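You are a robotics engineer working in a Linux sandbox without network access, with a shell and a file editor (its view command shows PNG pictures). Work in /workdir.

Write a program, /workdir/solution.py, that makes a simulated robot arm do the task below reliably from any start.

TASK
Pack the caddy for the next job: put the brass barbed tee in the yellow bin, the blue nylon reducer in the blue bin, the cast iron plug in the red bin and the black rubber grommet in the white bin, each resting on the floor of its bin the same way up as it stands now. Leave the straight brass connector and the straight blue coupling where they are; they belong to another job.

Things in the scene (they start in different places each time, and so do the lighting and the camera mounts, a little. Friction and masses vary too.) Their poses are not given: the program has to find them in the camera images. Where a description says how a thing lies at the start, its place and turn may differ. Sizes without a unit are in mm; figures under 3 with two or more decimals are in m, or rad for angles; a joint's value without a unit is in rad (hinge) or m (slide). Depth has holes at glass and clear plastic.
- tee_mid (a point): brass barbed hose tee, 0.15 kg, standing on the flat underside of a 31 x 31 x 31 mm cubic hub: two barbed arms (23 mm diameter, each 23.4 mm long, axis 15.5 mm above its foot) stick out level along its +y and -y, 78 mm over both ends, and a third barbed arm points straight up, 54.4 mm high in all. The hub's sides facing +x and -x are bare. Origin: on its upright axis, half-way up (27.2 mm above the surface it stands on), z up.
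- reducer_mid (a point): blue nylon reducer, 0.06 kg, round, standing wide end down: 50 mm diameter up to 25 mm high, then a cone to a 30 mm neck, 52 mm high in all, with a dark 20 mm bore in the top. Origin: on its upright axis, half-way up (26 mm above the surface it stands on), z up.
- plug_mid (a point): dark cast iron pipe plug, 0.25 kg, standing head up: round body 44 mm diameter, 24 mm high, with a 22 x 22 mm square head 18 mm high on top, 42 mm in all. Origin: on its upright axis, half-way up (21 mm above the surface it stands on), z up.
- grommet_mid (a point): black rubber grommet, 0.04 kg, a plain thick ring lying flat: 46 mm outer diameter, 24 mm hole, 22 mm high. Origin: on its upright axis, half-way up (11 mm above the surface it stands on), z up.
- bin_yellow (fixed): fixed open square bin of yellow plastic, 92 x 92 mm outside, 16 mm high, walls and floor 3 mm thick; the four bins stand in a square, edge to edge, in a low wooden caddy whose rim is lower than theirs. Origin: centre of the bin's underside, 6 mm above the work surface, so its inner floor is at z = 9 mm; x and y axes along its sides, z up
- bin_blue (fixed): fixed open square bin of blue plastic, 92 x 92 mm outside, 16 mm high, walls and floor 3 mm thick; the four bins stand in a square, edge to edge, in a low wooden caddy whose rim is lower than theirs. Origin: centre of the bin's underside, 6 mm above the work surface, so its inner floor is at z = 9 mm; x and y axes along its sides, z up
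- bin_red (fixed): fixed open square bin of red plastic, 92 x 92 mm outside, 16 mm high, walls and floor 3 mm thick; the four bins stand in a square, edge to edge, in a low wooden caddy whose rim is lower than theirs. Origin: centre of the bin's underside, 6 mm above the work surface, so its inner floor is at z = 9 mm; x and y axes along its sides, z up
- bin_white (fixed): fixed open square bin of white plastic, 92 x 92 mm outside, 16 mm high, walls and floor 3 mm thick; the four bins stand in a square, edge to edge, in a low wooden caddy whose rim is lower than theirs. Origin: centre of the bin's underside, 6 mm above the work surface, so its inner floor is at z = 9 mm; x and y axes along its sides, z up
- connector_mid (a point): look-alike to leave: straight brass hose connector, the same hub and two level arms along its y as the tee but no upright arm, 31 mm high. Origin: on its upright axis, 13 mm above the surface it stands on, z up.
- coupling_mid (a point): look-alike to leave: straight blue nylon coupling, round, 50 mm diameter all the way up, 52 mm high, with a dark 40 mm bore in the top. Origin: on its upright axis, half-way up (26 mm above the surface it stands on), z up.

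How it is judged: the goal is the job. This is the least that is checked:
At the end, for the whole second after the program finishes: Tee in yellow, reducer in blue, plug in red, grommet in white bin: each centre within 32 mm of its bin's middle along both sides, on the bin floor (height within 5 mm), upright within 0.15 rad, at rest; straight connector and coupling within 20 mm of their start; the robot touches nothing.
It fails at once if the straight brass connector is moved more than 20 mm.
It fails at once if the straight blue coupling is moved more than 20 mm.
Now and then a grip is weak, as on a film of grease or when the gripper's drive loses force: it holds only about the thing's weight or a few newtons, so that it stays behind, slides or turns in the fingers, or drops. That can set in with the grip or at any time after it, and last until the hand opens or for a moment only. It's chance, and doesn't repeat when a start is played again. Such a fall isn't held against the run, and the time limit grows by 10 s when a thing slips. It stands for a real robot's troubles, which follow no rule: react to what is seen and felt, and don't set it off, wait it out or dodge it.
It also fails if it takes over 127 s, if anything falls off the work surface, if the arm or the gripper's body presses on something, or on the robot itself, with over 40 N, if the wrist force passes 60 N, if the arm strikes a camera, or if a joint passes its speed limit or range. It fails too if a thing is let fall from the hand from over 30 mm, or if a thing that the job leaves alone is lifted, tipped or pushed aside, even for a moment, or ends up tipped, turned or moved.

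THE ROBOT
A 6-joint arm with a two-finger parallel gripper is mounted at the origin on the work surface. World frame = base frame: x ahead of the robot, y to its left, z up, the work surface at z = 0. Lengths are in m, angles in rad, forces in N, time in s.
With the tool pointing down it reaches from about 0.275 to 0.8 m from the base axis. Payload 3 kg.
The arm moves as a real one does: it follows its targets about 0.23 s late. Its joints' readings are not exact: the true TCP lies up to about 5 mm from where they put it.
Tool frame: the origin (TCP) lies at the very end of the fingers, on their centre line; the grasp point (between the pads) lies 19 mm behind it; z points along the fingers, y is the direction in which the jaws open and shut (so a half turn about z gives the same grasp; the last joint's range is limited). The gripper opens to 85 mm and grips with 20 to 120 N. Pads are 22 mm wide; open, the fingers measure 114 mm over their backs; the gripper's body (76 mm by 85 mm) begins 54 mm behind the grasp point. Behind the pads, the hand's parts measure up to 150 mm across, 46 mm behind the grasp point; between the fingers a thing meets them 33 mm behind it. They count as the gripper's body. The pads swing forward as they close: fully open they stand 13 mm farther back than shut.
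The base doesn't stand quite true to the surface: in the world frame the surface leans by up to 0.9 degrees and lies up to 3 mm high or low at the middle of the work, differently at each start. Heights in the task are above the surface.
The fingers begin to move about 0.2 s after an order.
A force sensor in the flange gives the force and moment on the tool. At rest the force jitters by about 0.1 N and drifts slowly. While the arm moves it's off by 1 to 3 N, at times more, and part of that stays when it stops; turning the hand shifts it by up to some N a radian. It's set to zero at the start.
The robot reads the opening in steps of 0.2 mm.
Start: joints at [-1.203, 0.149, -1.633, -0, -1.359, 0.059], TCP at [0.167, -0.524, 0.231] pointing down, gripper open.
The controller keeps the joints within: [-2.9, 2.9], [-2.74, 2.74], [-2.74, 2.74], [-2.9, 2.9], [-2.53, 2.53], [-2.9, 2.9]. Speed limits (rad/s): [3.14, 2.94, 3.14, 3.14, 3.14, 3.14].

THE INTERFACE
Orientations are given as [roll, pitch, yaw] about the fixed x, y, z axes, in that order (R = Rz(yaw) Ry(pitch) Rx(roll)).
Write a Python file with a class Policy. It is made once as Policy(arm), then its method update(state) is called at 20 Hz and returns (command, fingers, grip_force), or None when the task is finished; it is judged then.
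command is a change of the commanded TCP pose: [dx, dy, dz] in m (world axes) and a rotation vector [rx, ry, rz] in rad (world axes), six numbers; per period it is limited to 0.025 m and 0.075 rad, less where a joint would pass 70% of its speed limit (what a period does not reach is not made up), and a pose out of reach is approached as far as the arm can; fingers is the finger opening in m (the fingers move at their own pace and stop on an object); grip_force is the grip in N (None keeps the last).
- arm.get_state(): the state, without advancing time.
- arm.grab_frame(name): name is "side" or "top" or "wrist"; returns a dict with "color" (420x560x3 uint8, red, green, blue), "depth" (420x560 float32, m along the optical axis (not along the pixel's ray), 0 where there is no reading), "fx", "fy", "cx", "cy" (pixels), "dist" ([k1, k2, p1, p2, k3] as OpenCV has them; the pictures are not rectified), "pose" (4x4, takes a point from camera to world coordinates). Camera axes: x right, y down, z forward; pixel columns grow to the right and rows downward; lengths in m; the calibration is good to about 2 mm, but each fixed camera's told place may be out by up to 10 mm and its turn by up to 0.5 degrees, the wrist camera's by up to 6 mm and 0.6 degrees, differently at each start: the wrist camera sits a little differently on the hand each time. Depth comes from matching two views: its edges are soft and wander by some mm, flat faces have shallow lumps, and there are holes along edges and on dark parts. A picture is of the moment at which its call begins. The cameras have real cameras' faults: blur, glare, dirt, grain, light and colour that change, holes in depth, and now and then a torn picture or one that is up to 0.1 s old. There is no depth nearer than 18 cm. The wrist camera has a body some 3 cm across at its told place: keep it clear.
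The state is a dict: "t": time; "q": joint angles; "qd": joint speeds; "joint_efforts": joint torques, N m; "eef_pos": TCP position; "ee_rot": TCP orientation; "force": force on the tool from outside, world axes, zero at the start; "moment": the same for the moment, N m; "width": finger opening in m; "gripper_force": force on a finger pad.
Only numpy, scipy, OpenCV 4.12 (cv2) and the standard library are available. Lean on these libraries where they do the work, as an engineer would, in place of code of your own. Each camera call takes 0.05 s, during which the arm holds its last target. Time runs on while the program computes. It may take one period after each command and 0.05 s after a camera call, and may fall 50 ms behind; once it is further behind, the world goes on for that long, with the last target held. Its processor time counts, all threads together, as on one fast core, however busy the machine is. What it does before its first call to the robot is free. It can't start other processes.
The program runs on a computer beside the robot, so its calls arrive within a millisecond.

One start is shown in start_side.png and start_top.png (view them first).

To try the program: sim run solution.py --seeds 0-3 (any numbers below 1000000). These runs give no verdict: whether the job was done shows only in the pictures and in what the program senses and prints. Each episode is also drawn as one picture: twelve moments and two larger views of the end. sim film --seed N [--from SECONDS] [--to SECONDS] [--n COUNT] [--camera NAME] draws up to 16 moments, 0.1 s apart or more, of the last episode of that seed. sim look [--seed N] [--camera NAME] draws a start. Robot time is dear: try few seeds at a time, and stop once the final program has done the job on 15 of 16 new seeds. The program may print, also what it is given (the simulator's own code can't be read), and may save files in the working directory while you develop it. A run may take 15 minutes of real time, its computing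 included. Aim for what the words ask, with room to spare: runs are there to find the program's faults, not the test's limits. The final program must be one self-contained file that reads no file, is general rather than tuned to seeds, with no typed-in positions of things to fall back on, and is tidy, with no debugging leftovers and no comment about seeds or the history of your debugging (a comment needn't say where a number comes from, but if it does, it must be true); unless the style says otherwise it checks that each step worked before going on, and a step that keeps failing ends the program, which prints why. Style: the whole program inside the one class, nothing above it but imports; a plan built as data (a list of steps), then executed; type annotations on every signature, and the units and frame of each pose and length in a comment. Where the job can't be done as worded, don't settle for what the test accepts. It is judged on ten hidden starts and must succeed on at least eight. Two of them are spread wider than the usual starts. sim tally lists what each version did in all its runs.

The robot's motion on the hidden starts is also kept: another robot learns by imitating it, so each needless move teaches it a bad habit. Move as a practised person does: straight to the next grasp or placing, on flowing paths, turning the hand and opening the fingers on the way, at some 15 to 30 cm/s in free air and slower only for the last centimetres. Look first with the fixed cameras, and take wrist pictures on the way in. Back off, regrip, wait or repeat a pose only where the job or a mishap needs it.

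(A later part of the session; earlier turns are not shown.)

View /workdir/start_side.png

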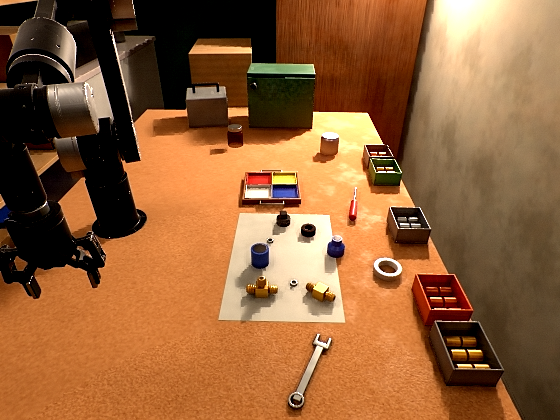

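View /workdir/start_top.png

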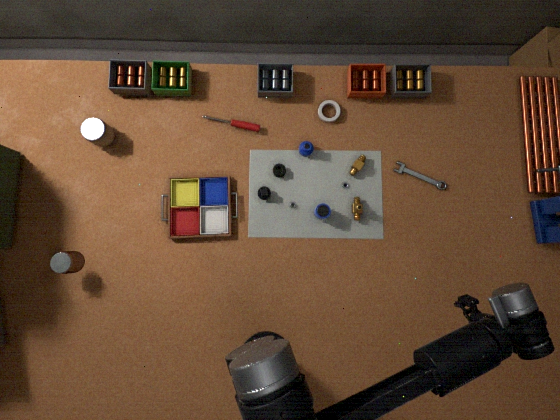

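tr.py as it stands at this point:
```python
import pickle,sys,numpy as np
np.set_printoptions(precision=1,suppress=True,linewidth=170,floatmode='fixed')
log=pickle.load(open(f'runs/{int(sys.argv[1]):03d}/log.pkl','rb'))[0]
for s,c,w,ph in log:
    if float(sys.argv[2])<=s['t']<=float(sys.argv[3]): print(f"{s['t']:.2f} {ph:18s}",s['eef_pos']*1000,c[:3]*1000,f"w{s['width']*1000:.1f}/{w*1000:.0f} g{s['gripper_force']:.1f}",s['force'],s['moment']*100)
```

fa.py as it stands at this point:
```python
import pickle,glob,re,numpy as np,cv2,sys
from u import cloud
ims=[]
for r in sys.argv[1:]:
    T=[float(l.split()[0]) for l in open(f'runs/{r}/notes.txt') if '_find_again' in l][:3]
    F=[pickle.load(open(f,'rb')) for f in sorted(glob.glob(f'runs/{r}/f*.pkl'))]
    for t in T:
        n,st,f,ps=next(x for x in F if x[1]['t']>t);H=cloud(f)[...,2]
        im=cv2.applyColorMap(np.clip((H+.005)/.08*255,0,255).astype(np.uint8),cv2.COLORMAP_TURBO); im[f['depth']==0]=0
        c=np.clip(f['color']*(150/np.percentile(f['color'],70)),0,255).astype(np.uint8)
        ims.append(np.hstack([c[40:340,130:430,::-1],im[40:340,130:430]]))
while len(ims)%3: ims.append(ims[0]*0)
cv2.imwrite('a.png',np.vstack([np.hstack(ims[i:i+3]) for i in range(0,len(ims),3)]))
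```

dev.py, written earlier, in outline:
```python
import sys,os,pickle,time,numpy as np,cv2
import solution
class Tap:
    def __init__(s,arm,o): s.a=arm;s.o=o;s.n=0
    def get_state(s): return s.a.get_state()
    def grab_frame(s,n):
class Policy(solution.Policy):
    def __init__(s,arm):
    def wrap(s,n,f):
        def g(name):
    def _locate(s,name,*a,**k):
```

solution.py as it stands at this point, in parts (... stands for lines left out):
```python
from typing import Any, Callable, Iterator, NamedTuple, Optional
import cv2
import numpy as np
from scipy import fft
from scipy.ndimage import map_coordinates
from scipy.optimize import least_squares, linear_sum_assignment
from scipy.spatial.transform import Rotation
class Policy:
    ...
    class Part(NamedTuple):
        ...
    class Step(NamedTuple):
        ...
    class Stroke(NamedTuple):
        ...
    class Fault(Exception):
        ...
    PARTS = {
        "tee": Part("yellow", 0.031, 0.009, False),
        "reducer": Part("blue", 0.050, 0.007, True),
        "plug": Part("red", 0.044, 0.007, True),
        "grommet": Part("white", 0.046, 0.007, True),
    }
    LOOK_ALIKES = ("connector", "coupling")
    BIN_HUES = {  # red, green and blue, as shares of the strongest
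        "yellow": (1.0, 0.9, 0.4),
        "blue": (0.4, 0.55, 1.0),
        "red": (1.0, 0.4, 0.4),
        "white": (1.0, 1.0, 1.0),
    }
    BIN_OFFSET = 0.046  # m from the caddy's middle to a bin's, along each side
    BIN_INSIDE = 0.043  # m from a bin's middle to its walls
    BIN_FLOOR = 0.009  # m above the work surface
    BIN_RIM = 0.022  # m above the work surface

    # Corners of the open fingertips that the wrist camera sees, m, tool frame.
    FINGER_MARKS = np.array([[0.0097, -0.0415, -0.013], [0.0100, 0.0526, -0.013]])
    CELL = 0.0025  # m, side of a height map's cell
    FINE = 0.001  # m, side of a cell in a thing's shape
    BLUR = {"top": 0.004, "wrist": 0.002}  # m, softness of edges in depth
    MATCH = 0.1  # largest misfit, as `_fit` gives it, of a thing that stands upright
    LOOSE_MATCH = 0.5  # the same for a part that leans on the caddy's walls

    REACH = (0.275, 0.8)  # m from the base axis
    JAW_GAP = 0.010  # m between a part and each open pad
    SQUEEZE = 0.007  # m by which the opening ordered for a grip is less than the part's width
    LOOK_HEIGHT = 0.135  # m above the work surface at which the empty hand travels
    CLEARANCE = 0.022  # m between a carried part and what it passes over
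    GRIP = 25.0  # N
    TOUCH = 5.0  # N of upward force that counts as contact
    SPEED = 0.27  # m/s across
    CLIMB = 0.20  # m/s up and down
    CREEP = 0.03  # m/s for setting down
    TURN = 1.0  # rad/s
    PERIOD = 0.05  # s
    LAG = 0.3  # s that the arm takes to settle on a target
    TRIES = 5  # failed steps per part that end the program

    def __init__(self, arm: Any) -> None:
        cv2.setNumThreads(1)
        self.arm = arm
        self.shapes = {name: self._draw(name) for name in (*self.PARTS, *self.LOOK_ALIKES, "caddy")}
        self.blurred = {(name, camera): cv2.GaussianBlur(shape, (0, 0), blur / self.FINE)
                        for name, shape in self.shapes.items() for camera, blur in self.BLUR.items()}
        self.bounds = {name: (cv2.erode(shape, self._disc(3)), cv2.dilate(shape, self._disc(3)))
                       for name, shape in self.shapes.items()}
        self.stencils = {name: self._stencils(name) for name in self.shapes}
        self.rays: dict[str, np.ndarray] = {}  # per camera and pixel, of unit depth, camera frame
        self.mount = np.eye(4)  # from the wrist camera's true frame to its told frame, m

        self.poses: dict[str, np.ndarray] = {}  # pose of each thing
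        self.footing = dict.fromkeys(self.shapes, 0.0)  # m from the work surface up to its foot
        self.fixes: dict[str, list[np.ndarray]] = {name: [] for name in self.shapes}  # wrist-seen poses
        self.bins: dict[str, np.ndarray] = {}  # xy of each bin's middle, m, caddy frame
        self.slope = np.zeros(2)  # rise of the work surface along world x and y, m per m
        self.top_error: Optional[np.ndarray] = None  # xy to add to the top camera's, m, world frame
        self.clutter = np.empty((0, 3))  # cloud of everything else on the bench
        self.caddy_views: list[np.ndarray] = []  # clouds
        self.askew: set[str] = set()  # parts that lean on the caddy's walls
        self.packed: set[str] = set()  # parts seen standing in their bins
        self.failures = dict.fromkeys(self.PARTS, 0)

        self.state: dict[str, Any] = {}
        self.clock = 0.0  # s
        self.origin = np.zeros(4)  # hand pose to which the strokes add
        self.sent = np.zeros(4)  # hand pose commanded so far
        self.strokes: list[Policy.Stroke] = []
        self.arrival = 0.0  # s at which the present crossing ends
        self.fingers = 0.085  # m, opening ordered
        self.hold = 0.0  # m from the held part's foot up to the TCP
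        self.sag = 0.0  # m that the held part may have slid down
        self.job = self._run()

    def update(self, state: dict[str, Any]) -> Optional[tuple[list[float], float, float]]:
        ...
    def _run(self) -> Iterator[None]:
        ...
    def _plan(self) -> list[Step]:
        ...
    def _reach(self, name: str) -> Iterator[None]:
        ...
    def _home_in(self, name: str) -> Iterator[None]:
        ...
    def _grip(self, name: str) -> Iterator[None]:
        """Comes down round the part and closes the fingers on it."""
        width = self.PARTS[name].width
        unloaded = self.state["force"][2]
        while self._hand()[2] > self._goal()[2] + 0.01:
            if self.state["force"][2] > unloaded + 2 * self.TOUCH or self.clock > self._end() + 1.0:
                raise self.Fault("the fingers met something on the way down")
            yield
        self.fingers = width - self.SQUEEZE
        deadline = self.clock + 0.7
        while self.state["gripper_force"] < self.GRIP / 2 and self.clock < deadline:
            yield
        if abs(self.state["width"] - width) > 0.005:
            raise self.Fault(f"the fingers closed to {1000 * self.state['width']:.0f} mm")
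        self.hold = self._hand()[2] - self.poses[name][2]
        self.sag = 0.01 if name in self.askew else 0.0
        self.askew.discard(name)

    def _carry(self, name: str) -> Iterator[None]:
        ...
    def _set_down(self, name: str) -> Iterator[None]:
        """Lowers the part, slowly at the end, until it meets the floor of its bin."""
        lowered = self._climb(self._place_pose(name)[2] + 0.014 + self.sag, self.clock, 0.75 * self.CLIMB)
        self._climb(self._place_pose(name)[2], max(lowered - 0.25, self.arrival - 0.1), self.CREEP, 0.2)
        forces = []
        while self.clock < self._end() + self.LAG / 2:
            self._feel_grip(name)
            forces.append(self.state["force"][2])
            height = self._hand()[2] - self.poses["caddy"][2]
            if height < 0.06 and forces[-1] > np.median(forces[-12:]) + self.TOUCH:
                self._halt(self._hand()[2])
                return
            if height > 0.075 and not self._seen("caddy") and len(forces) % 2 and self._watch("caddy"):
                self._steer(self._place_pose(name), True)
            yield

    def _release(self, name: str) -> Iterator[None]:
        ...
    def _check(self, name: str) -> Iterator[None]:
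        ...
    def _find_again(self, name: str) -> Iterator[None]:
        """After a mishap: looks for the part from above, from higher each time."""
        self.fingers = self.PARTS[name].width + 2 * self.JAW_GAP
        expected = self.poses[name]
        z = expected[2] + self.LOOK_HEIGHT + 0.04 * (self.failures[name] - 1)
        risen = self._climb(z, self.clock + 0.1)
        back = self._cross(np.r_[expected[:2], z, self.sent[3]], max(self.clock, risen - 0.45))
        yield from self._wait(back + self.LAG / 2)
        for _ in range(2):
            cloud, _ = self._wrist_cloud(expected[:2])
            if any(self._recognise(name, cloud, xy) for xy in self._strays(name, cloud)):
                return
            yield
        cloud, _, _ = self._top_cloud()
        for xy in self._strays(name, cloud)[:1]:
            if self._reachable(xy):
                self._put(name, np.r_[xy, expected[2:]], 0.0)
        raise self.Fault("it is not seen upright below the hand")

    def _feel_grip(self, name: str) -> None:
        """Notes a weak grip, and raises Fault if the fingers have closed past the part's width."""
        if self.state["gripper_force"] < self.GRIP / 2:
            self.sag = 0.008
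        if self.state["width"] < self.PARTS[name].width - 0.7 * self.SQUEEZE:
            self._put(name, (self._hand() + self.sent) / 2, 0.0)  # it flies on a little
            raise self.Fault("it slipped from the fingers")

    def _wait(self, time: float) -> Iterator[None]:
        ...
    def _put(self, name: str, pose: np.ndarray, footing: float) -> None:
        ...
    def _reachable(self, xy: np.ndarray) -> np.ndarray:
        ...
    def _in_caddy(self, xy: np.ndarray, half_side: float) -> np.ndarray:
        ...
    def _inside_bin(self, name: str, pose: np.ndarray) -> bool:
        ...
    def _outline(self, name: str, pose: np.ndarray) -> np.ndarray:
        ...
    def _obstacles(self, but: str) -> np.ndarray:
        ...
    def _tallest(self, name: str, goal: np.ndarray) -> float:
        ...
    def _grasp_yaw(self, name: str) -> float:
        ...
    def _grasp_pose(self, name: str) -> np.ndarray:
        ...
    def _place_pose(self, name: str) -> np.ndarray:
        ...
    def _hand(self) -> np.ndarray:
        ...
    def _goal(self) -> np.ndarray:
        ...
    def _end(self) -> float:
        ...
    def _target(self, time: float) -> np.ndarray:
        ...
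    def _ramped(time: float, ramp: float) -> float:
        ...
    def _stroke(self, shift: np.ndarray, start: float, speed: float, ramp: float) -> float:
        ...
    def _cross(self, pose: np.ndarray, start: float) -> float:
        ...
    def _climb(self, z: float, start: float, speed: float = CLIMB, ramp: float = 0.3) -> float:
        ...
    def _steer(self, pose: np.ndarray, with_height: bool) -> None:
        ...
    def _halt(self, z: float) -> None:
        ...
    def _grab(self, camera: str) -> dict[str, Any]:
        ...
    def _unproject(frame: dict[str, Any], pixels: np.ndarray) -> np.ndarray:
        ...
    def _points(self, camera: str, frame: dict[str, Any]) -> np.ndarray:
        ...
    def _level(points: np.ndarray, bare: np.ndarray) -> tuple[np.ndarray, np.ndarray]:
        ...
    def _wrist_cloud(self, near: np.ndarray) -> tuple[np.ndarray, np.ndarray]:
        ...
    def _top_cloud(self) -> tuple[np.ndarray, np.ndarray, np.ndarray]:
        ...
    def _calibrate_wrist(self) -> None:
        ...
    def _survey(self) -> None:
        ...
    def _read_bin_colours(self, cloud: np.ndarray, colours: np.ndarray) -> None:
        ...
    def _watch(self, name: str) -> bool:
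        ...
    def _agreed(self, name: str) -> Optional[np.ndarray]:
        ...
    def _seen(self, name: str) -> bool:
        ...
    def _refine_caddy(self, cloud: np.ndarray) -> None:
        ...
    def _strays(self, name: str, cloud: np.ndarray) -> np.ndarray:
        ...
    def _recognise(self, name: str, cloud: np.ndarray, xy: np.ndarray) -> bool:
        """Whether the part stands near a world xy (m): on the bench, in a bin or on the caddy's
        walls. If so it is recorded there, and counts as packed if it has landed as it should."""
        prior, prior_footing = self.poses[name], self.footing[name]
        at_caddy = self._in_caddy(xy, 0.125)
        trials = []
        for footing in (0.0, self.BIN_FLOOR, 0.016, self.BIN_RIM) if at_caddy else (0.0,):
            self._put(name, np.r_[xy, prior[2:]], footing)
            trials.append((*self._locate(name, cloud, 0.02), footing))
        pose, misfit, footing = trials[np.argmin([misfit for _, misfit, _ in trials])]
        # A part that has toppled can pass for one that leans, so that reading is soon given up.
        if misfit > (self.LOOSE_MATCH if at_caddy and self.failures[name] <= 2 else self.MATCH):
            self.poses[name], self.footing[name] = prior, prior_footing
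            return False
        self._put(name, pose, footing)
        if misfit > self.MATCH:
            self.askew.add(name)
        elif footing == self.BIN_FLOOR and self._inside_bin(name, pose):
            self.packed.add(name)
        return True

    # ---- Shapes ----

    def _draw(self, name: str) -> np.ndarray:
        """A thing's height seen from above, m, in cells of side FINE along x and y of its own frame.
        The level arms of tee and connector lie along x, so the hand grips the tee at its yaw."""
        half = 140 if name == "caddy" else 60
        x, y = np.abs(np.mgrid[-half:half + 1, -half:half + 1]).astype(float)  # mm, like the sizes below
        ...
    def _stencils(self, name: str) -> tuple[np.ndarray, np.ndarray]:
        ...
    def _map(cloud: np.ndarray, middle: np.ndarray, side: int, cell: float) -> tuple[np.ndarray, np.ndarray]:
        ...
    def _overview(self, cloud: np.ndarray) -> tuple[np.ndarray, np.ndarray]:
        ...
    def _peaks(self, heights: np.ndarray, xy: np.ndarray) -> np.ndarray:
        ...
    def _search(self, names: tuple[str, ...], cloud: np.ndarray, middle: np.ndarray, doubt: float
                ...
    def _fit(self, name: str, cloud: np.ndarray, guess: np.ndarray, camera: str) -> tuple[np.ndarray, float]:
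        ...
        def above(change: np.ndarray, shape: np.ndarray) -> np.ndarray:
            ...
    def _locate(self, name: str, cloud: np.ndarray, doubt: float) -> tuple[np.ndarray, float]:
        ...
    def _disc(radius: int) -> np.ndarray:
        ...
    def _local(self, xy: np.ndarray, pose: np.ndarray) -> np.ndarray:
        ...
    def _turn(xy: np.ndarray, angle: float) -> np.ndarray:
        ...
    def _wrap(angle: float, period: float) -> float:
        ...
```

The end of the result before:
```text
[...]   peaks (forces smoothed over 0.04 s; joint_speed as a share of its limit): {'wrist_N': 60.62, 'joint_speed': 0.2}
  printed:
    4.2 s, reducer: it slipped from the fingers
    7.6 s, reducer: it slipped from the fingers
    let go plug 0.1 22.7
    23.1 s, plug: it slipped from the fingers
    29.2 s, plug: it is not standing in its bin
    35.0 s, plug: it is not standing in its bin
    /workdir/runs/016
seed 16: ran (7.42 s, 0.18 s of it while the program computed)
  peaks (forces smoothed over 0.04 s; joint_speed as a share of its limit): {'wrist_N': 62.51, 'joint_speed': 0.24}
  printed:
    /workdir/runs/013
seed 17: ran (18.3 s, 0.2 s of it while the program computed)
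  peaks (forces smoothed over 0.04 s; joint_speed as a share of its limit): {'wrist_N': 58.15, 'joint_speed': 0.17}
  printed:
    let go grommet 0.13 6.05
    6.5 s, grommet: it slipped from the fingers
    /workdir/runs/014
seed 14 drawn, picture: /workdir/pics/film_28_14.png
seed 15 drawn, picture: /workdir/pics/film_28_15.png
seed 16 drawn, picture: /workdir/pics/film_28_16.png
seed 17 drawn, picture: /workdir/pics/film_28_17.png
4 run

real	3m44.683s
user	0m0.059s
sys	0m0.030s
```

```bash
cd /workdir; python3 tr.py 13 6.7 7.5; python3 tr.py 14 17.7 18.4; python3 tr.py 16 3.6 4.3;  python3 tr.py 16 7.0 7.7; python3 tr.py 16 39.5 40; grep -A5 -h _find_again runs/015/notes.txt | cut -c1-110 | head -30; python3 fa.py 015 016 014
```

View /workdir/a.png

```text
6.73 _set_down reducer  [425.9 265.4  84.0] [427.8 272.7  48.4] w48.5/43 g26.1 [ 0.6  0.2 -0.3] [ 2.9 -4.0  0.7]
6.78 _set_down reducer  [426.4 267.7  78.5] [427.8 272.7  40.9] w48.5/43 g26.1 [ 1.1  0.1 -0.4] [ 3.5 -4.2 -1.6]
6.83 _set_down reducer  [427.1 269.4  72.6] [427.8 272.7  33.9] w48.5/43 g26.1 [ 1.0 -0.5 -0.4] [ 0.2 -2.9  0.5]
6.88 _set_down reducer  [428.1 271.0  66.7] [427.8 272.7  27.9] w48.5/43 g26.1 [ 1.4 -0.1 -0.3] [ 2.1 -3.9 -0.3]
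6.93 _set_down reducer  [429.5 272.5  60.8] [427.8 272.7  23.3] w48.5/43 g26.1 [ 0.2 -0.5  0.2] [ 0.5 -1.2  0.8]
6.98 _set_down reducer  [430.8 273.8  54.8] [427.8 272.7  20.1] w48.5/43 g26.1 [1.4 0.1 0.3] [ 1.4 -5.7  1.4]
7.03 _set_down reducer  [431.2 274.2  48.2] [427.8 272.7  18.0] w48.5/43 g26.1 [ 1.1  0.4 -0.7] [ 2.1 -4.9  0.5]
7.08 _set_down reducer  [430.6 274.0  41.4] [427.8 272.7  16.4] w48.5/43 g26.1 [ 1.3  0.8 -1.4] [ 2.3 -6.2 -1.5]
7.13 _set_down reducer  [429.8 273.4  35.0] [427.8 272.7  14.9] w48.5/43 g26.1 [ 1.1  0.4 -0.9] [-0.7 -4.6  0.6]
7.18 _set_down reducer  [429.0 273.0  29.7] [427.8 272.7  13.4] w48.5/43 g26.1 [ 1.2 -0.1 -1.1] [ 1.4 -3.6 -0.1]
7.23 _set_down reducer  [428.5 272.7  25.6] [427.8 272.7  11.9] w48.5/43 g26.1 [ 0.8 -0.7 -0.7] [-2.0 -4.0 -0.5]
7.28 _set_down reducer  [428.3 272.6  22.4] [427.8 272.7  10.4] w48.5/43 g26.1 [ 0.5 -0.3 -0.9] [ 0.5 -3.4  0.5]
7.33 _release reducer   [428.3 272.6  20.0] [427.8 272.7  20.0] w48.5/66 g26.9 [ 0.8 -0.5  5.5] [ -9.0 -16.1  -2.3]
7.38 _release reducer   [428.4 272.6  19.3] [427.8 272.7  20.0] w48.8/66 g33.3 [-7.9 -6.2 70.3] [-136.4  199.5   -4.0]
3.60 _grip reducer      [ 387.3 -304.1    4.9] [ 387.0 -303.7    3.5] w49.6/43 g7.8 [-0.7  2.4  7.8] [ 32.0 -33.6  -1.1]
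3.65 _carry reducer     [ 387.4 -304.2    5.0] [ 387.0 -303.7    3.7] w49.0/43 g23.7 [-3.3  2.9 20.2] [35.5 27.4 -0.9]
3.70 _carry reducer     [ 387.4 -304.2    5.0] [ 387.0 -303.7    5.3] w49.0/43 g23.8 [-2.9  2.5 20.5] [41.7 20.8 -1.6]
3.75 _carry reducer     [ 387.4 -304.2    5.0] [ 387.0 -303.7    9.0] w49.0/43 g23.8 [-2.9  2.6 20.3] [40.7 20.9 -1.7]
3.80 _carry reducer     [ 387.4 -304.2    4.9] [ 387.0 -303.7   15.3] w48.8/43 g22.2 [-0.5  0.4  1.5] [ -4.6 -10.0   1.1]
3.85 _carry reducer     [ 387.3 -304.2    4.8] [ 387.0 -303.7   23.7] w49.2/43 g8.7 [-1.1  1.0  0.6] [  0.4 -10.3  -0.4]
3.90 _carry reducer     [ 387.4 -304.2    4.8] [ 387.0 -303.7   33.5] w49.2/43 g7.7 [-1.2  0.5  0.9] [-0.8 -7.8 -0.3]
3.95 _carry reducer     [ 387.1 -304.0    5.1] [ 387.0 -303.7   43.5] w49.2/43 g7.3 [-0.6  0.1 -0.3] [-3.9 -7.2  0.0]
4.00 _carry reducer     [ 385.7 -303.1    7.1] [ 387.0 -303.6   53.5] w49.2/43 g6.8 [-1.0 -0.1 -1.5] [-2.1 -5.1 -0.1]
4.05 _carry reducer     [ 384.0 -301.9   11.6] [ 387.1 -302.9   63.5] w49.2/43 g5.1 [-1.1 -0.2 -1.0] [ 0.3 -3.2 -1.3]
4.10 _carry reducer     [ 382.7 -301.0   18.2] [ 387.5 -300.9   73.5] w49.0/43 g0.5 [-0.9  1.1 -1.1] [ 10.4 -10.6  -0.4]
4.15 _find_again reducer [ 382.4 -300.8   26.3] [ 387.5 -300.9   73.5] w43.5/70 g0.0 [-0.9  0.3 -0.1] [ 0.4 -2.0 -0.6]
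4.20 _find_again reducer [ 382.8 -301.0   35.4] [ 387.5 -300.9   73.5] w43.0/70 g0.0 [-1.9  0.1 -0.8] [-2.4 -1.3 -0.7]
4.25 _find_again reducer [ 383.5 -300.9   44.6] [ 387.5 -300.9   73.7] w43.0/70 g0.0 [-0.7  0.1 -0.1] [-1.1 -3.4 -0.5]
4.30 _find_again reducer [ 384.2 -300.7   52.7] [ 387.5 -300.9   75.3] w43.0/70 g0.0 [-1.8 -0.2  1.5] [ 0.2 -5.6 -1.0]
7.00 _grip reducer      [ 383.8 -302.6    5.1] [ 383.5 -302.1    3.3] w57.0/43 g0.0 [-0.8  0.1  1.4] [-2.1 -4.6 -0.8]
7.05 _grip reducer      [ 383.8 -302.6    4.8] [ 383.5 -302.1    3.3] w49.6/43 g1.3 [-2.2 -1.1  3.1] [-26.5  35.1   0.9]
7.10 _carry reducer     [ 383.9 -302.7    4.9] [ 383.5 -302.1    3.5] w48.8/43 g24.9 [-0.6  0.6 16.5] [ 6.4  3.4 -0.6]
7.15 _carry reducer     [ 383.9 -302.7    4.9] [ 383.5 -302.1    5.1] w48.8/43 g25.0 [-0.6  0.6 16.9] [13.2 -1.0 -1.2]
7.20 _carry reducer     [ 383.9 -302.7    4.9] [ 383.5 -302.1    8.8] w48.8/43 g25.0 [-0.5  0.1 16.9] [11.6 -0.0 -0.3]
7.25 _carry reducer     [ 383.8 -302.6    4.7] [ 383.5 -302.1   15.1] w48.5/43 g26.9 [-0.5  0.5  2.0] [12.8 -9.7 -0.1]
7.30 _carry reducer     [ 383.9 -302.6    4.8] [ 383.5 -302.1   23.5] w48.8/43 g21.9 [-0.4 -0.2  0.7] [-0.7 -5.6 -0.6]
7.35 _carry reducer     [ 383.9 -302.6    4.8] [ 383.5 -302.1   33.3] w49.2/43 g5.8 [0.0 0.1 0.6] [ 2.3 -8.4 -0.5]
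7.40 _carry reducer     [ 383.7 -302.5    5.0] [ 383.5 -302.1   43.3] w49.2/43 g5.4 [-0.3 -0.2 -0.4] [-2.3 -9.0 -0.5]
7.45 _carry reducer     [ 382.4 -301.6    7.1] [ 383.5 -302.0   53.3] w49.2/43 g4.9 [-0.5  0.2 -0.6] [-1.5 -6.3  0.6]
7.50 _carry reducer     [ 380.7 -300.5   11.6] [ 383.7 -301.3   63.3] w49.2/43 g3.7 [-1.0  0.6 -0.9] [-2.3 -4.8  0.7]
7.55 _carry reducer     [ 379.4 -299.5   18.1] [ 384.1 -299.3   73.3] w49.0/43 g0.3 [-1.1  1.3  0.9] [  5.1 -11.8   0.7]
7.60 _find_again reducer [ 378.9 -299.2   26.2] [ 384.1 -299.3   73.3] w43.5/70 g0.0 [-0.8  0.3 -0.0] [ 0.1 -3.3 -0.5]
7.65 _find_again reducer [ 379.2 -299.4   35.2] [ 384.1 -299.3   73.3] w43.0/70 g0.0 [-1.5 -0.4  0.6] [-1.5 -3.7 -0.3]
7.70 _find_again reducer [ 379.6 -299.7   44.4] [ 384.1 -299.3   73.5] w43.0/70 g0.0 [-1.1  0.3  0.4] [-1.1 -5.0 -0.5]
39.50 _set_down plug     [507.5 251.7  72.3] [504.0 249.4  33.8] w46.6/37 g24.8 [0.1 0.3 1.9] [-0.6 -7.6  0.5]
39.55 _set_down plug     [508.2 252.1  66.1] [504.0 249.4  31.2] w46.6/37 g24.8 [-0.7  0.8  1.0] [ 1.3 -9.8  1.1]
39.60 _set_down plug     [507.4 251.6  58.6] [504.0 249.4  29.5] w46.6/37 g24.8 [-0.2  0.9 -0.3] [-0.1 -5.1  0.2]
39.65 _set_down plug     [506.0 250.9  51.2] [504.0 249.4  28.0] w46.6/37 g24.8 [-0.6 -0.7 -1.1] [ 0.6 -3.3 -0.2]
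39.70 _set_down plug     [504.9 250.2  44.8] [504.0 249.4  26.5] w46.6/37 g24.8 [-1.8  0.2 -0.4] [-0.6 -3.7 -2.2]
39.75 _set_down plug     [504.3 249.9  39.8] [504.0 249.4  25.0] w46.6/37 g24.8 [-1.2  0.7 -0.4] [-1.5 -3.9 -1.6]
39.80 _set_down plug     [504.0 249.7  36.1] [504.0 249.4  23.5] w46.6/37 g24.8 [-0.9  0.3  0.4] [-0.1 -4.9  0.5]
39.85 _release plug      [504.1 249.7  33.7] [504.0 249.4  33.7] w46.6/60 g31.7 [-8.5 -2.8 33.1] [-63.8 162.4  -1.8]
39.90 _release plug      [504.1 249.7  33.2] [504.0 249.4  33.7] w46.6/60 g40.1 [-9.3 -2.2 65.0] [-70.5 176.8  -2.7]
6.19 _find_again plug hand [ 0.4191  0.1947  0.0964 -0.6135] w 0.0371
   7.09 loc plug [ 0.4171  0.173  -0.0007  0.    ] 0.02 hand [ 0.4245  0.2223  0.1363 -0.6137]
7.09 _reach plug hand [ 0.4245  0.2223  0.1363 -0.6137] w 0.0640
7.09 _home_in plug hand [ 0.4245  0.2223  0.1363 -0.6137] w 0.0640
   7.59 loc plug [ 0.4172  0.1726 -0.0007  0.    ] 0.02 hand [ 0.4218  0.214   0.1346 -0.6931]
   7.74 loc plug [ 0.4172  0.1726 -0.0007  0.    ] 0.01 hand [ 0.4211  0.2079  0.1347 -0.7814]
--
17.69 _find_again grommet hand [ 0.4228  0.3108  0.0825 -0.6338] w 0.0390
   18.64 loc grommet [ 0.43    0.385  -0.0006 -0.6314] 1.00 hand [ 0.4225  0.3384  0.1371 -0.6282]
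   18.64 loc grommet [0.4287 0.3865 0.0084 0.    ] 0.00 hand [ 0.4225  0.3384  0.1371 -0.6282]
   18.64 loc grommet [0.4283 0.3875 0.0154 0.    ] 0.50 hand [ 0.4225  0.3384  0.1371 -0.6282]
   18.64 loc grommet [0.4275 0.3875 0.0214 0.    ] 1.00 hand [ 0.4225  0.3384  0.1371 -0.6282]
18.64 _reach grommet hand [ 0.4225  0.3384  0.1371 -0.6282] w 0.0659
--
36.69 _find_again tee hand [ 0.5295  0.2617  0.0896 -0.6196] w 0.0242
   37.59 loc tee [ 0.545   0.285   0.0008 -0.6271] 1.00 hand [ 0.5256  0.2755  0.135  -0.6328]
   37.59 loc tee [ 0.5453  0.278   0.0098 -0.0702] 0.50 hand [ 0.5256  0.2755  0.135  -0.6328]
   37.59 loc tee [ 0.5451  0.2789  0.0168 -0.0982] 0.50 hand [ 0.5256  0.2755  0.135  -0.6328]
   37.59 loc tee [ 0.5441  0.2808  0.0228 -0.0948] 0.50 hand [ 0.5256  0.2755  0.135  -0.6328]
37.59 _reach tee hand [ 0.5256  0.2755  0.135  -0.6328] w 0.0511
--
39.79 _find_again tee hand [ 0.5454  0.2779  0.0276 -0.0487] w 0.0511
   41.24 loc tee [ 0.54    0.275   0.0008 -0.0495] 1.00 hand [ 0.5448  0.2775  0.182  -0.0501]
   41.24 loc tee [0.5441 0.2722 0.0098 0.0576] 0.50 hand [ 0.5448  0.2775  0.182  -0.0501]
   41.24 loc tee [0.5432 0.2729 0.0168 0.0344] 0.50 hand [ 0.5448  0.2775  0.182  -0.0501]
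   41.24 loc tee [0.5418 0.2739 0.0228 0.0177] 0.50 hand [ 0.5448  0.2775  0.182  -0.0501]
41.24 _reach tee hand [ 0.5448  0.2775  0.182  -0.0501] w 0.0511
--
42.94 _find_again tee hand [0.5442 0.2715 0.0275 0.0634] w 0.0511
   44.59 loc tee [0.54   0.27   0.0009 0.0625] 1.00 hand [0.5442 0.2704 0.2221 0.0628]
```

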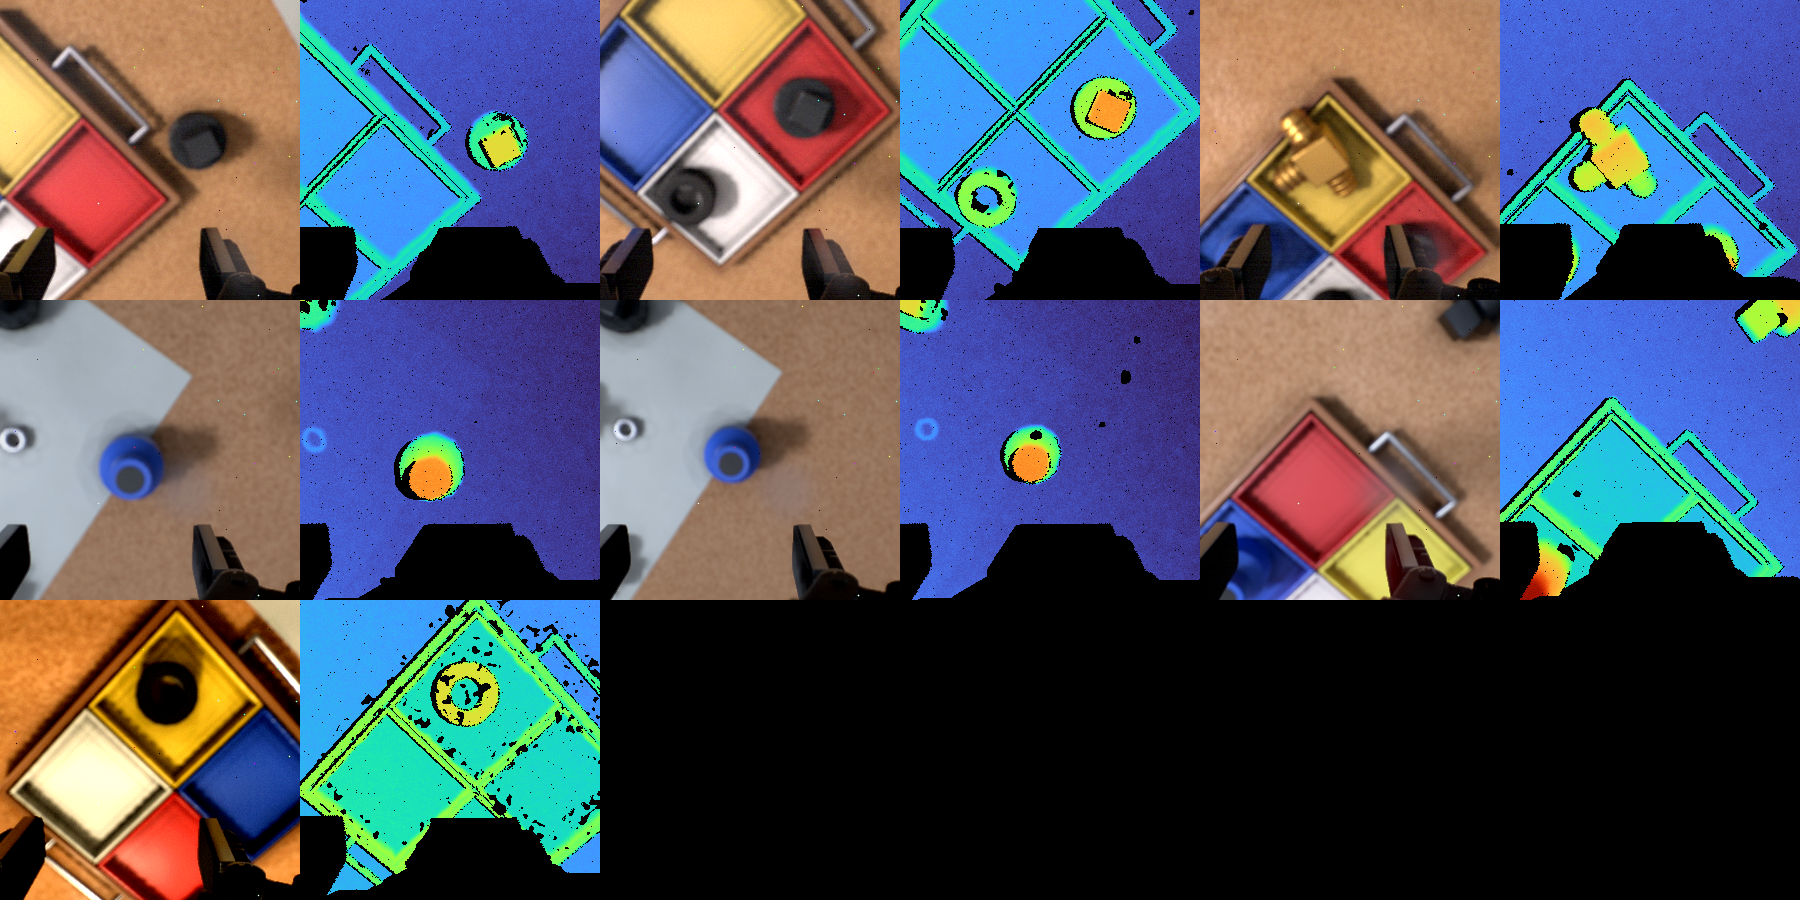

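```bash
cd /workdir; grep -A12 -h _find_again runs/016/notes.txt | grep plug | cut -c1-70 | head -24; cat > lag.py <<'E'
import pickle,numpy as np
from scipy.optimize import nnls
from solution import Policy
A=[];b=[]
for r in(7,8,9):
    log=pickle.load(open(f'runs/{r:03d}/log.pkl','rb'))[0]
    t=np.array([s['t'] for s,*_ in log]);z=np.array([s['eef_pos'][2] for s,*_ in log]);c=np.array([l[1][2] for l in log])
    for i,l in enumerate(log):
        if l[3].startswith('_set_down') and z[i]<.06: A.append([c[np.searchsorted(t,t[i]-k*.05+.01)-1] for k in range(1,20)]);b.append(z[i])
A=np.array(A);h=nnls(np.r_[A,np.ones((1,19))],np.r_[b,1])[0];print(h.round(2),(A@h-b).std())
R=Policy._ramped
def S(t,d,s,v,r): c=max(abs(d)/v,.05);return d*(R(t-s,r)-R(t-s-c,r))/c,s+c+r
for H in(.035,.07):
  for top,ov,v,ramp in((.014,.25,.03,.3),(.018,.2,.03,.3),(.02,.2,.03,.3),(.022,.2,.03,.3),(.022,.25,.03,.3),(.024,.25,.03,.3),(.022,.2,.033,.3),(.025,.25,.033,.3)):
    T=np.arange(0,3,.05);e=S(0,top-H,0,.15,ramp)[1];end=S(0,-top,e-ov,v,.2)[1]
    c=np.array([H+S(t,top-H,0,.15,ramp)[0]+S(t,-top,e-ov,v,.2)[0] for t in T])
    z=np.convolve(np.r_[[H]*19,c],np.r_[0,h])[19:19+len(c)];sp=-np.gradient(z,T)
    print(H,top,ov,v,'end',round(end,2),'speed at 5,9,13,17,21 mm',np.interp([.006,.010,.014,.018,.022],z[::-1],sp[::-1]*1000).round(0))
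E
python3 lag.py
```

```text
23.10 _find_again plug hand [ 0.5099  0.1973  0.0957 -0.9685] w 0.0371
   24.00 loc plug [ 0.485   0.065   0.0006 -0.9645] 1.00 hand [ 0.5074
   24.00 loc plug [ 0.515   0.335   0.0043 -0.9645] 1.00 hand [ 0.5074
   24.00 loc plug [ 0.5167  0.3344  0.0133 -0.    ] 0.50 hand [ 0.5074
   24.00 loc plug [ 0.5179  0.3361  0.0203 -0.    ] 0.10 hand [ 0.5074
   24.00 loc plug [ 0.5189  0.3377  0.0263 -0.    ] 0.10 hand [ 0.5074
24.00 _reach plug hand [ 0.5074  0.223   0.138  -0.9599] w 0.0640
24.00 _home_in plug hand [ 0.5074  0.223   0.138  -0.9599] w 0.0640
   24.25 loc plug [ 0.5182  0.3362  0.0203 -0.    ] 0.08 hand [ 0.5076
   24.40 loc plug [ 0.5176  0.3363  0.0203 -0.    ] 0.16 hand [ 0.5083
   24.55 loc plug [ 0.5177  0.336   0.0203 -0.    ] 0.08 hand [ 0.5108
   24.70 loc plug [ 0.5187  0.3361  0.0218 -0.    ] 0.07 hand [ 0.5116
   24.85 loc plug [ 0.5202  0.3363  0.0217 -0.    ] 0.10 hand [ 0.5133
29.25 _find_again plug hand [ 0.5459  0.1884  0.1403 -0.9602] w 0.0600
   30.50 loc plug [ 0.505   0.255   0.0032 -0.9601] 1.00 hand [ 0.5065
   30.50 loc plug [ 0.505   0.255   0.0122 -0.9601] 1.00 hand [ 0.5065
   30.50 loc plug [ 0.5039  0.2498  0.0192 -0.    ] 0.11 hand [ 0.5065
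   30.50 loc plug [ 0.5033  0.2514  0.0252 -0.    ] 0.10 hand [ 0.5065
30.50 _reach plug hand [ 0.5065  0.2474  0.1884 -0.9591] w 0.0640
30.50 _home_in plug hand [ 0.5065  0.2474  0.1884 -0.9591] w 0.0640
   30.55 loc plug [ 0.5034  0.2513  0.0251 -0.    ] 0.11 hand [ 0.5059
   30.70 loc plug [ 0.5033  0.2515  0.0251 -0.    ] 0.10 hand [ 0.5048
   30.85 loc plug [ 0.5031  0.2517  0.0251 -0.    ] 0.09 hand [ 0.504 
   31.00 loc plug [ 0.5034  0.2515  0.0251 -0.    ] 0.10 hand [ 0.5036
[0.   0.   0.   0.   0.46 0.26 0.21 0.   0.   0.   0.   0.06 0.   0.01
 0.   0.   0.   0.   0.  ] 0.001455975549060568
0.035 0.014 0.25 0.03 end 0.86 speed at 5,9,13,17,21 mm [34. 35. 49. 71. 84.]
0.035 0.018 0.2 0.03 end 1.01 speed at 5,9,13,17,21 mm [30. 33. 33. 38. 58.]
0.035 0.02 0.2 0.03 end 1.07 speed at 5,9,13,17,21 mm [30. 31. 33. 32. 47.]
0.035 0.022 0.2 0.03 end 1.12 speed at 5,9,13,17,21 mm [30. 30. 32. 32. 38.]
0.035 0.022 0.25 0.03 end 1.07 speed at 5,9,13,17,21 mm [30. 31. 33. 32. 48.]
0.035 0.024 0.25 0.03 end 1.12 speed at 5,9,13,17,21 mm [30. 30. 32. 31. 38.]
0.035 0.022 0.2 0.033 end 1.05 speed at 5,9,13,17,21 mm [33. 34. 35. 34. 40.]
0.035 0.025 0.25 0.033 end 1.07 speed at 5,9,13,17,21 mm [33. 33. 35. 34. 38.]
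0.07 0.014 0.25 0.03 end 1.09 speed at 5,9,13,17,21 mm [35. 40. 52. 74. 94.]
0.07 0.018 0.2 0.03 end 1.25 speed at 5,9,13,17,21 mm [30. 33. 38. 44. 61.]
0.07 0.02 0.2 0.03 end 1.3 speed at 5,9,13,17,21 mm [30. 31. 36. 40. 51.]
0.07 0.022 0.2 0.03 end 1.35 speed at 5,9,13,17,21 mm [30. 30. 33. 38. 43.]
0.07 0.022 0.25 0.03 end 1.3 speed at 5,9,13,17,21 mm [30. 31. 35. 39. 51.]
0.07 0.024 0.25 0.03 end 1.36 speed at 5,9,13,17,21 mm [30. 30. 33. 37. 43.]
0.07 0.022 0.2 0.033 end 1.29 speed at 5,9,13,17,21 mm [33. 34. 37. 41. 46.]
0.07 0.025 0.25 0.033 end 1.31 speed at 5,9,13,17,21 mm [33. 33. 36. 40. 44.]
```

```bash
cd /workdir; cat > e1.py <<'E'
exec(open('ed.py').read())
rep("LOOSE_MATCH = 0.5","LOOSE_MATCH = 0.3")
between('''        """Lowers the part, slowly''','''        forces = []''','''        """Lowers the part until it meets the floor of its bin. The last 2 cm are slow, because a part
        that has slid down in the fingers lands early."""
        floor = self._place_pose(name)[2]
        lowered = self._climb(floor + 0.02 + self.sag, self.clock, 0.75 * self.CLIMB)
        self._climb(floor, max(lowered, self.arrival) - 0.2, self.CREEP, 0.2)
''')
rep("self.sag = 0.008","self.sag = max(self.sag, 0.005)")
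rep("self.sag = 0.01 if","self.sag = 0.012 if")
rep("z = expected[2] + self.LOOK_HEIGHT + 0.04 * (self.failures[name] - 1)","z = expected[2] + self.LOOK_HEIGHT + 0.05 * self.vain_looks")
rep('"""After a mishap: looks for the part from above, from higher each time."""','"""After a mishap: looks for the part with the wrist camera. Failing that, the top camera says\n        where to look next, and that look is from higher up."""')
rep('''self._strays(name, cloud)):
                return
            yield
''','''self._strays(name, cloud)):
                self.vain_looks = 0
                return
            yield
        self.vain_looks += 1
''')
rep("        self.failures = dict.fromkeys(self.PARTS, 0)\n","        self.failures = dict.fromkeys(self.PARTS, 0)\n        self.vain_looks = 0  # looks in a row that have not found a lost part\n")
between("        prior, prior_footing = ","    # ---- Shapes",'''        prior, prior_footing = self.poses[name], self.footing[name]
        footings, limit = [0.0], self.MATCH
        if self._in_caddy(xy, 0.125):
            footings.append(self.BIN_FLOOR)
            if self.failures[name] <= 2:  # a toppled part can pass for a leaning one, so give up soon
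                footings += [(self.BIN_FLOOR + self.BIN_RIM) / 2, self.BIN_RIM]
                limit = self.LOOSE_MATCH
        trials = []
        for footing in footings:
            self._put(name, np.r_[xy, prior[2:]], footing)
            trials.append(self._locate(name, cloud, 0.02))
        best = np.argmin([misfit for _, misfit in trials])
        (pose, misfit), footing = trials[best], footings[best]
        if misfit > limit:
            self.poses[name], self.footing[name] = prior, prior_footing
            return False
        self._put(name, pose, footing)
        if misfit > self.MATCH or footing > self.BIN_FLOOR:
            self.askew.add(name)
        elif footing == self.BIN_FLOOR and self._inside_bin(name, pose):
            self.packed.add(name)
        return True

''')
open('solution.py','w').write(s)
E
python3 e1.py; cat > miss.py <<'E'
import sys,numpy as np
sys.path.insert(0,'/workdir')
import dev
class Policy(dev.Policy):
    """Test rig for the recovery: first placings land on a wall, or 12 mm early."""
    def _place_pose(s,n):
        p=super()._place_pose(n)
        if s.failures[n]==0:
            odd=int(abs(s.mount[0,3])*1e7)%2; a=s.poses['caddy'][3]
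            if n=='tee': p[:2]+=.015*np.array([np.cos(p[3]),np.sin(p[3])])
            elif n=='grommet' or (n=='plug')==bool(odd): p[:2]+=.028*np.array([np.cos(a),np.sin(a)])
            else: p[2]-=.012
        return p
E
time sim run miss.py --seeds 16-18
```

```text
seed 16: ran (7.76 s, 0.31 s of it while the program computed)
  peaks (forces smoothed over 0.04 s; joint_speed as a share of its limit): {'wrist_N': 60.17, 'joint_speed': 0.24}
  printed:
    /workdir/runs/017
seed 17: ran (41.53 s, 0.17 s of it while the program computed)
  peaks (forces smoothed over 0.04 s; joint_speed as a share of its limit): {'wrist_N': 51.61, 'joint_speed': 0.44}
  printed:
    8.8 s, grommet: it is not standing in its bin
    20.0 s, reducer: it is not standing in its bin
    done: all four parts were seen standing in their bins
    /workdir/runs/018
seed 18: ran (43.2 s, 0.25 s of it while the program computed)
  peaks (forces smoothed over 0.04 s; joint_speed as a share of its limit): {'wrist_N': 44.79, 'joint_speed': 0.18}
  printed:
    15.4 s, grommet: it is not standing in its bin
    27.4 s, reducer: it is not standing in its bin
    done: all four parts were seen standing in their bins
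    /workdir/runs/019
seed 16 drawn, picture: /workdir/pics/film_31_16.png
seed 17 drawn, picture: /workdir/pics/film_31_17.png
seed 18 drawn, picture: /workdir/pics/film_31_18.png
3 run

real	2m49.071s
user	0m0.063s
sys	0m0.012s
```

```bash
cd /workdir; python3 tr.py 17 7.3 8; python3 - <<'E'
import pickle,numpy as np
for r in(18,19):
    log=pickle.load(open(f'runs/{r:03d}/log.pkl','rb'))[0]
    for i,(s,c,w,ph) in enumerate(log):
        if ph.startswith('_release') and not log[i-1][3].startswith('_release'):
            print(r,s['t'],ph,np.round([l[0]['force'][2] for l in log[i-1:i+6]]),np.round([l[0]['eef_pos'][2]*1000 for l in log[i-3:i+4]],1))
E
grep -A4 -h _find_again runs/018/notes.txt runs/019/notes.txt | cut -c1-70; tail -3 runs/018/notes.txt runs/019/notes.txt;  python3 - <<'E'
import cv2,numpy as np
cv2.imwrite('a.png',np.hstack([cv2.imread(f'pics/film_31_{k}.png')[675:,:600] for k in (17,18)]))
E
```

View /workdir/a.png

```text
7.31 _set_down reducer  [428.8 272.6  33.4] [427.7 272.4  19.6] w48.5/43 g26.0 [ 1.6 -0.5 -1.4] [ 1.1 -7.4  0.1]
7.36 _set_down reducer  [428.5 272.4  30.1] [427.7 272.4  18.1] w48.5/43 g26.0 [ 1.0  0.0 -0.6] [-1.9 -5.0 -0.4]
7.41 _set_down reducer  [428.4 272.4  27.6] [427.7 272.4  16.6] w48.5/43 g26.0 [ 0.6  0.4 -1.0] [ 3.7 -4.1 -1.6]
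7.46 _set_down reducer  [428.3 272.4  25.6] [427.7 272.4  15.1] w48.5/43 g26.0 [0.7 0.1 0.0] [ 1.9 -3.3 -1.6]
7.51 _set_down reducer  [428.3 272.4  23.7] [427.7 272.4  13.6] w48.5/43 g26.0 [ 0.9 -0.2  0.2] [ 1.7 -3.5  0.3]
7.56 _set_down reducer  [428.3 272.4  22.0] [427.7 272.4  12.1] w48.5/43 g26.0 [ 0.9 -0.8 -0.1] [ 0.4 -3.6  0.3]
7.61 _set_down reducer  [428.2 272.4  20.3] [427.7 272.4  10.6] w48.5/43 g26.0 [ 1.3 -0.9  0.1] [-0.4 -5.1  0.7]
7.66 _release reducer   [428.3 272.4  19.5] [427.7 272.4  19.5] w48.5/66 g31.7 [-5.8 -4.5 54.4] [-83.6 133.0  -1.7]
7.71 _release reducer   [428.2 272.4  19.4] [427.7 272.4  19.5] w48.5/66 g32.6 [-6.2 -5.5 66.2] [-120.8  167.7   -2.4]
18 7.575 _release grommet [-0. 24. 22. 23. 23. 23.  1.] [43.8 41.5 39.5 38.2 37.6 37.1 37.2]
18 13.575 _release grommet [ 1.  9. 17. 18. 17. 17.  1.] [43.3 41.4 39.8 38.4 37.6 37.1 37.1]
18 18.825 _release reducer [ 0. 33. 38. 38. 38. 38.  2.] [40.7 39.2 37.6 36.7 36.1 35.8 35.8]
18 25.175 _release reducer [ 0. 11. 21. 20. 18. 18.  2.] [36.8 35.3 33.7 32.5 31.6 30.9 30.8]
18 31.725 _release plug [-2. 22. 52. 52. 52. 52.  2.] [30.3 28.4 26.6 25.1 24.9 24.9 24.9]
18 38.875 _release tee [-0.  5. 11. 10.  7.  6.  2.] [35.8 33.8 32.  30.4 29.3 28.7 28.6]
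19 7.9 _release plug [-1. 33. 45. 45. 45. 45.  2.] [27.  25.2 23.5 22.4 22.3 22.3 22.3]
19 14.25 _release grommet [-0. 26. 25. 24. 24. 24.  2.] [38.  36.4 34.9 33.9 33.2 32.5 32.5]
19 20.25 _release grommet [ 3. 17. 24. 28. 26. 26.  1.] [36.8 35.3 33.7 32.7 32.  31.5 31.5]
19 26.2 _release reducer [ 4. 36. 40. 40. 39. 39.  2.] [37.3 35.4 33.7 32.9 32.3 31.8 31.7]
19 32.35 _release reducer [ 0. 10. 20. 23. 23. 23.  1.] [30.2 28.7 27.2 25.8 24.9 24.3 24.3]
19 40.55 _release tee [-0.  7.  5.  3. -0.  0. -0.] [33.3 31.4 29.4 27.6 26.1 25.  24.8]
8.78 _find_again grommet hand [ 0.6339  0.1806  0.1438 -0.6032] w 0.06
   9.93 loc grommet [ 0.64    0.25    0.0071 -0.835 ] 1.00 hand [ 0.64
   9.93 loc grommet [ 0.64    0.25    0.0161 -0.835 ] 1.00 hand [ 0.64
   9.93 loc grommet [ 0.64    0.25    0.0226 -0.835 ] 1.00 hand [ 0.64
   9.93 loc grommet [0.6374 0.248  0.0291 0.    ] 0.27 hand [ 0.6421  
--
20.02 _find_again reducer hand [ 0.5548  0.099   0.138  -0.5563] w 0.0
   21.12 loc reducer [ 0.53    0.165   0.006  -0.8359] 1.00 hand [ 0.5
   21.12 loc reducer [0.539  0.1604 0.015  0.    ] 0.43 hand [ 0.5478 
   21.12 loc reducer [0.5375 0.161  0.0215 0.    ] 0.21 hand [ 0.5478 
   21.12 loc reducer [0.5356 0.1618 0.028  0.    ] 0.49 hand [ 0.5478 
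--
15.45 _find_again grommet hand [ 0.5114  0.2709  0.1392 -0.9444] w 0.0
   16.55 loc grommet [ 0.48    0.34    0.0035 -0.9466] 1.00 hand [ 0.4
   16.55 loc grommet [ 0.48    0.34    0.0125 -0.9466] 1.00 hand [ 0.4
   16.55 loc grommet [ 0.48    0.34    0.019  -0.9466] 1.00 hand [ 0.4
   16.55 loc grommet [0.4785 0.3393 0.0255 0.    ] 0.28 hand [ 0.4839 
--
27.40 _find_again reducer hand [ 0.4826  0.1894  0.1358 -0.977 ] w 0.0
   28.45 loc reducer [ 0.455   0.255   0.0026 -0.9475] 1.00 hand [ 0.4
   28.45 loc reducer [0.4599 0.2476 0.0116 0.    ] 0.42 hand [ 0.4691 
   28.45 loc reducer [0.4589 0.2488 0.0181 0.    ] 0.21 hand [ 0.4691 
   28.45 loc reducer [0.4578 0.2503 0.0246 0.    ] 0.44 hand [ 0.4691 
tail: option used in invalid context -- 3
```

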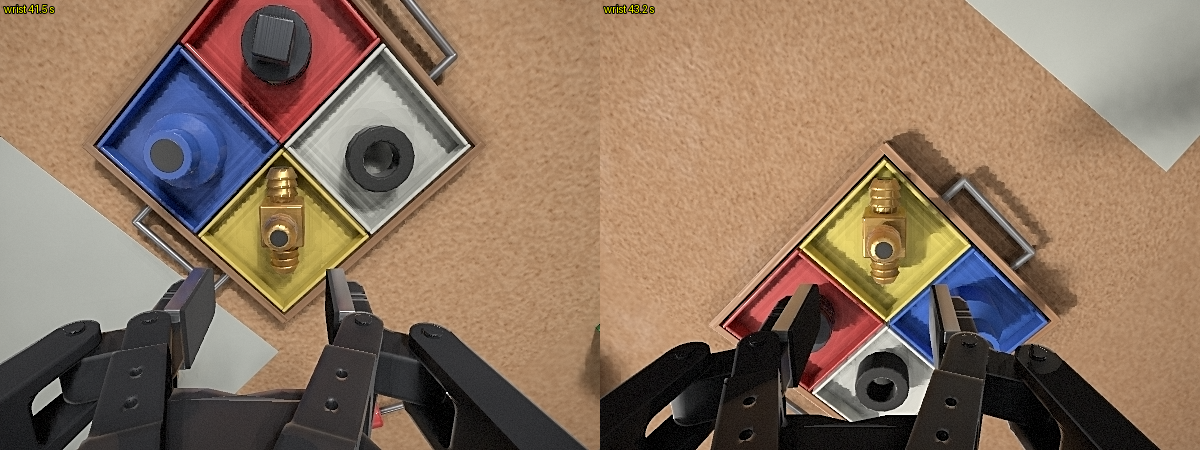

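```bash
cd /workdir; sed -i 's/for top,ov,v,ramp in(.*/for top,ov,v,ramp in((.014,.2,.018,.3),(.016,.2,.018,.3),(.017,.2,.018,.3),(.018,.2,.018,.3),(.017,.2,.02,.3),(.017,.15,.02,.3)):/' lag.py; python3 lag.py;  cat > e1.py <<'E'
exec(open('ed.py').read())
rep("LOOSE_MATCH = 0.3","LOOSE_MATCH = 0.4")
rep("CREEP = 0.03  # m/s for setting down","CREEP = 0.018  # m/s for setting down: the arm is stiff, so the force of landing grows with it")
rep("floor + 0.02 + self.sag","floor + 0.017 + self.sag")
rep("The last 2 cm are slow, because a part\n        that","The last 17 mm are slow, because a\n        part that")
open('solution.py','w').write(s)
E
python3 e1.py; time sim run miss.py --seeds 16
```

```text
[0.   0.   0.   0.   0.46 0.26 0.21 0.   0.   0.   0.   0.06 0.   0.01
 0.   0.   0.   0.   0.  ] 0.001455975549060568
0.035 0.014 0.2 0.018 end 1.22 speed at 5,9,13,17,21 mm [18. 22. 25. 55. 76.]
0.035 0.016 0.2 0.018 end 1.32 speed at 5,9,13,17,21 mm [18. 19. 23. 39. 65.]
0.035 0.017 0.2 0.018 end 1.36 speed at 5,9,13,17,21 mm [18. 19. 23. 31. 59.]
0.035 0.018 0.2 0.018 end 1.41 speed at 5,9,13,17,21 mm [18. 18. 22. 25. 53.]
0.035 0.017 0.2 0.02 end 1.27 speed at 5,9,13,17,21 mm [20. 21. 24. 33. 60.]
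0.035 0.017 0.15 0.02 end 1.32 speed at 5,9,13,17,21 mm [20. 20. 24. 25. 55.]
0.07 0.014 0.2 0.018 end 1.45 speed at 5,9,13,17,21 mm [18. 23. 31. 54. 81.]
0.07 0.016 0.2 0.018 end 1.55 speed at 5,9,13,17,21 mm [18. 19. 27. 39. 67.]
0.07 0.017 0.2 0.018 end 1.6 speed at 5,9,13,17,21 mm [18. 19. 25. 34. 60.]
0.07 0.018 0.2 0.018 end 1.65 speed at 5,9,13,17,21 mm [18. 18. 23. 30. 53.]
0.07 0.017 0.2 0.02 end 1.5 speed at 5,9,13,17,21 mm [20. 21. 28. 36. 61.]
0.07 0.017 0.15 0.02 end 1.55 speed at 5,9,13,17,21 mm [20. 20. 26. 30. 54.]
seed 16: ran (48.04 s, 0.14 s of it while the program computed)
  peaks (forces smoothed over 0.04 s; joint_speed as a share of its limit): {'wrist_N': 40.68, 'joint_speed': 0.24}
  printed:
    16.0 s, plug: it is not standing in its bin
    28.5 s, grommet: it is not standing in its bin
    31.9 s, grommet: it slipped from the fingers
    done: all four parts were seen standing in their bins
    /workdir/runs/020
seed 16 drawn, picture: /workdir/pics/film_32_16.png
1 run

real	3m17.376s
user	0m0.083s
sys	0m0.000s
```

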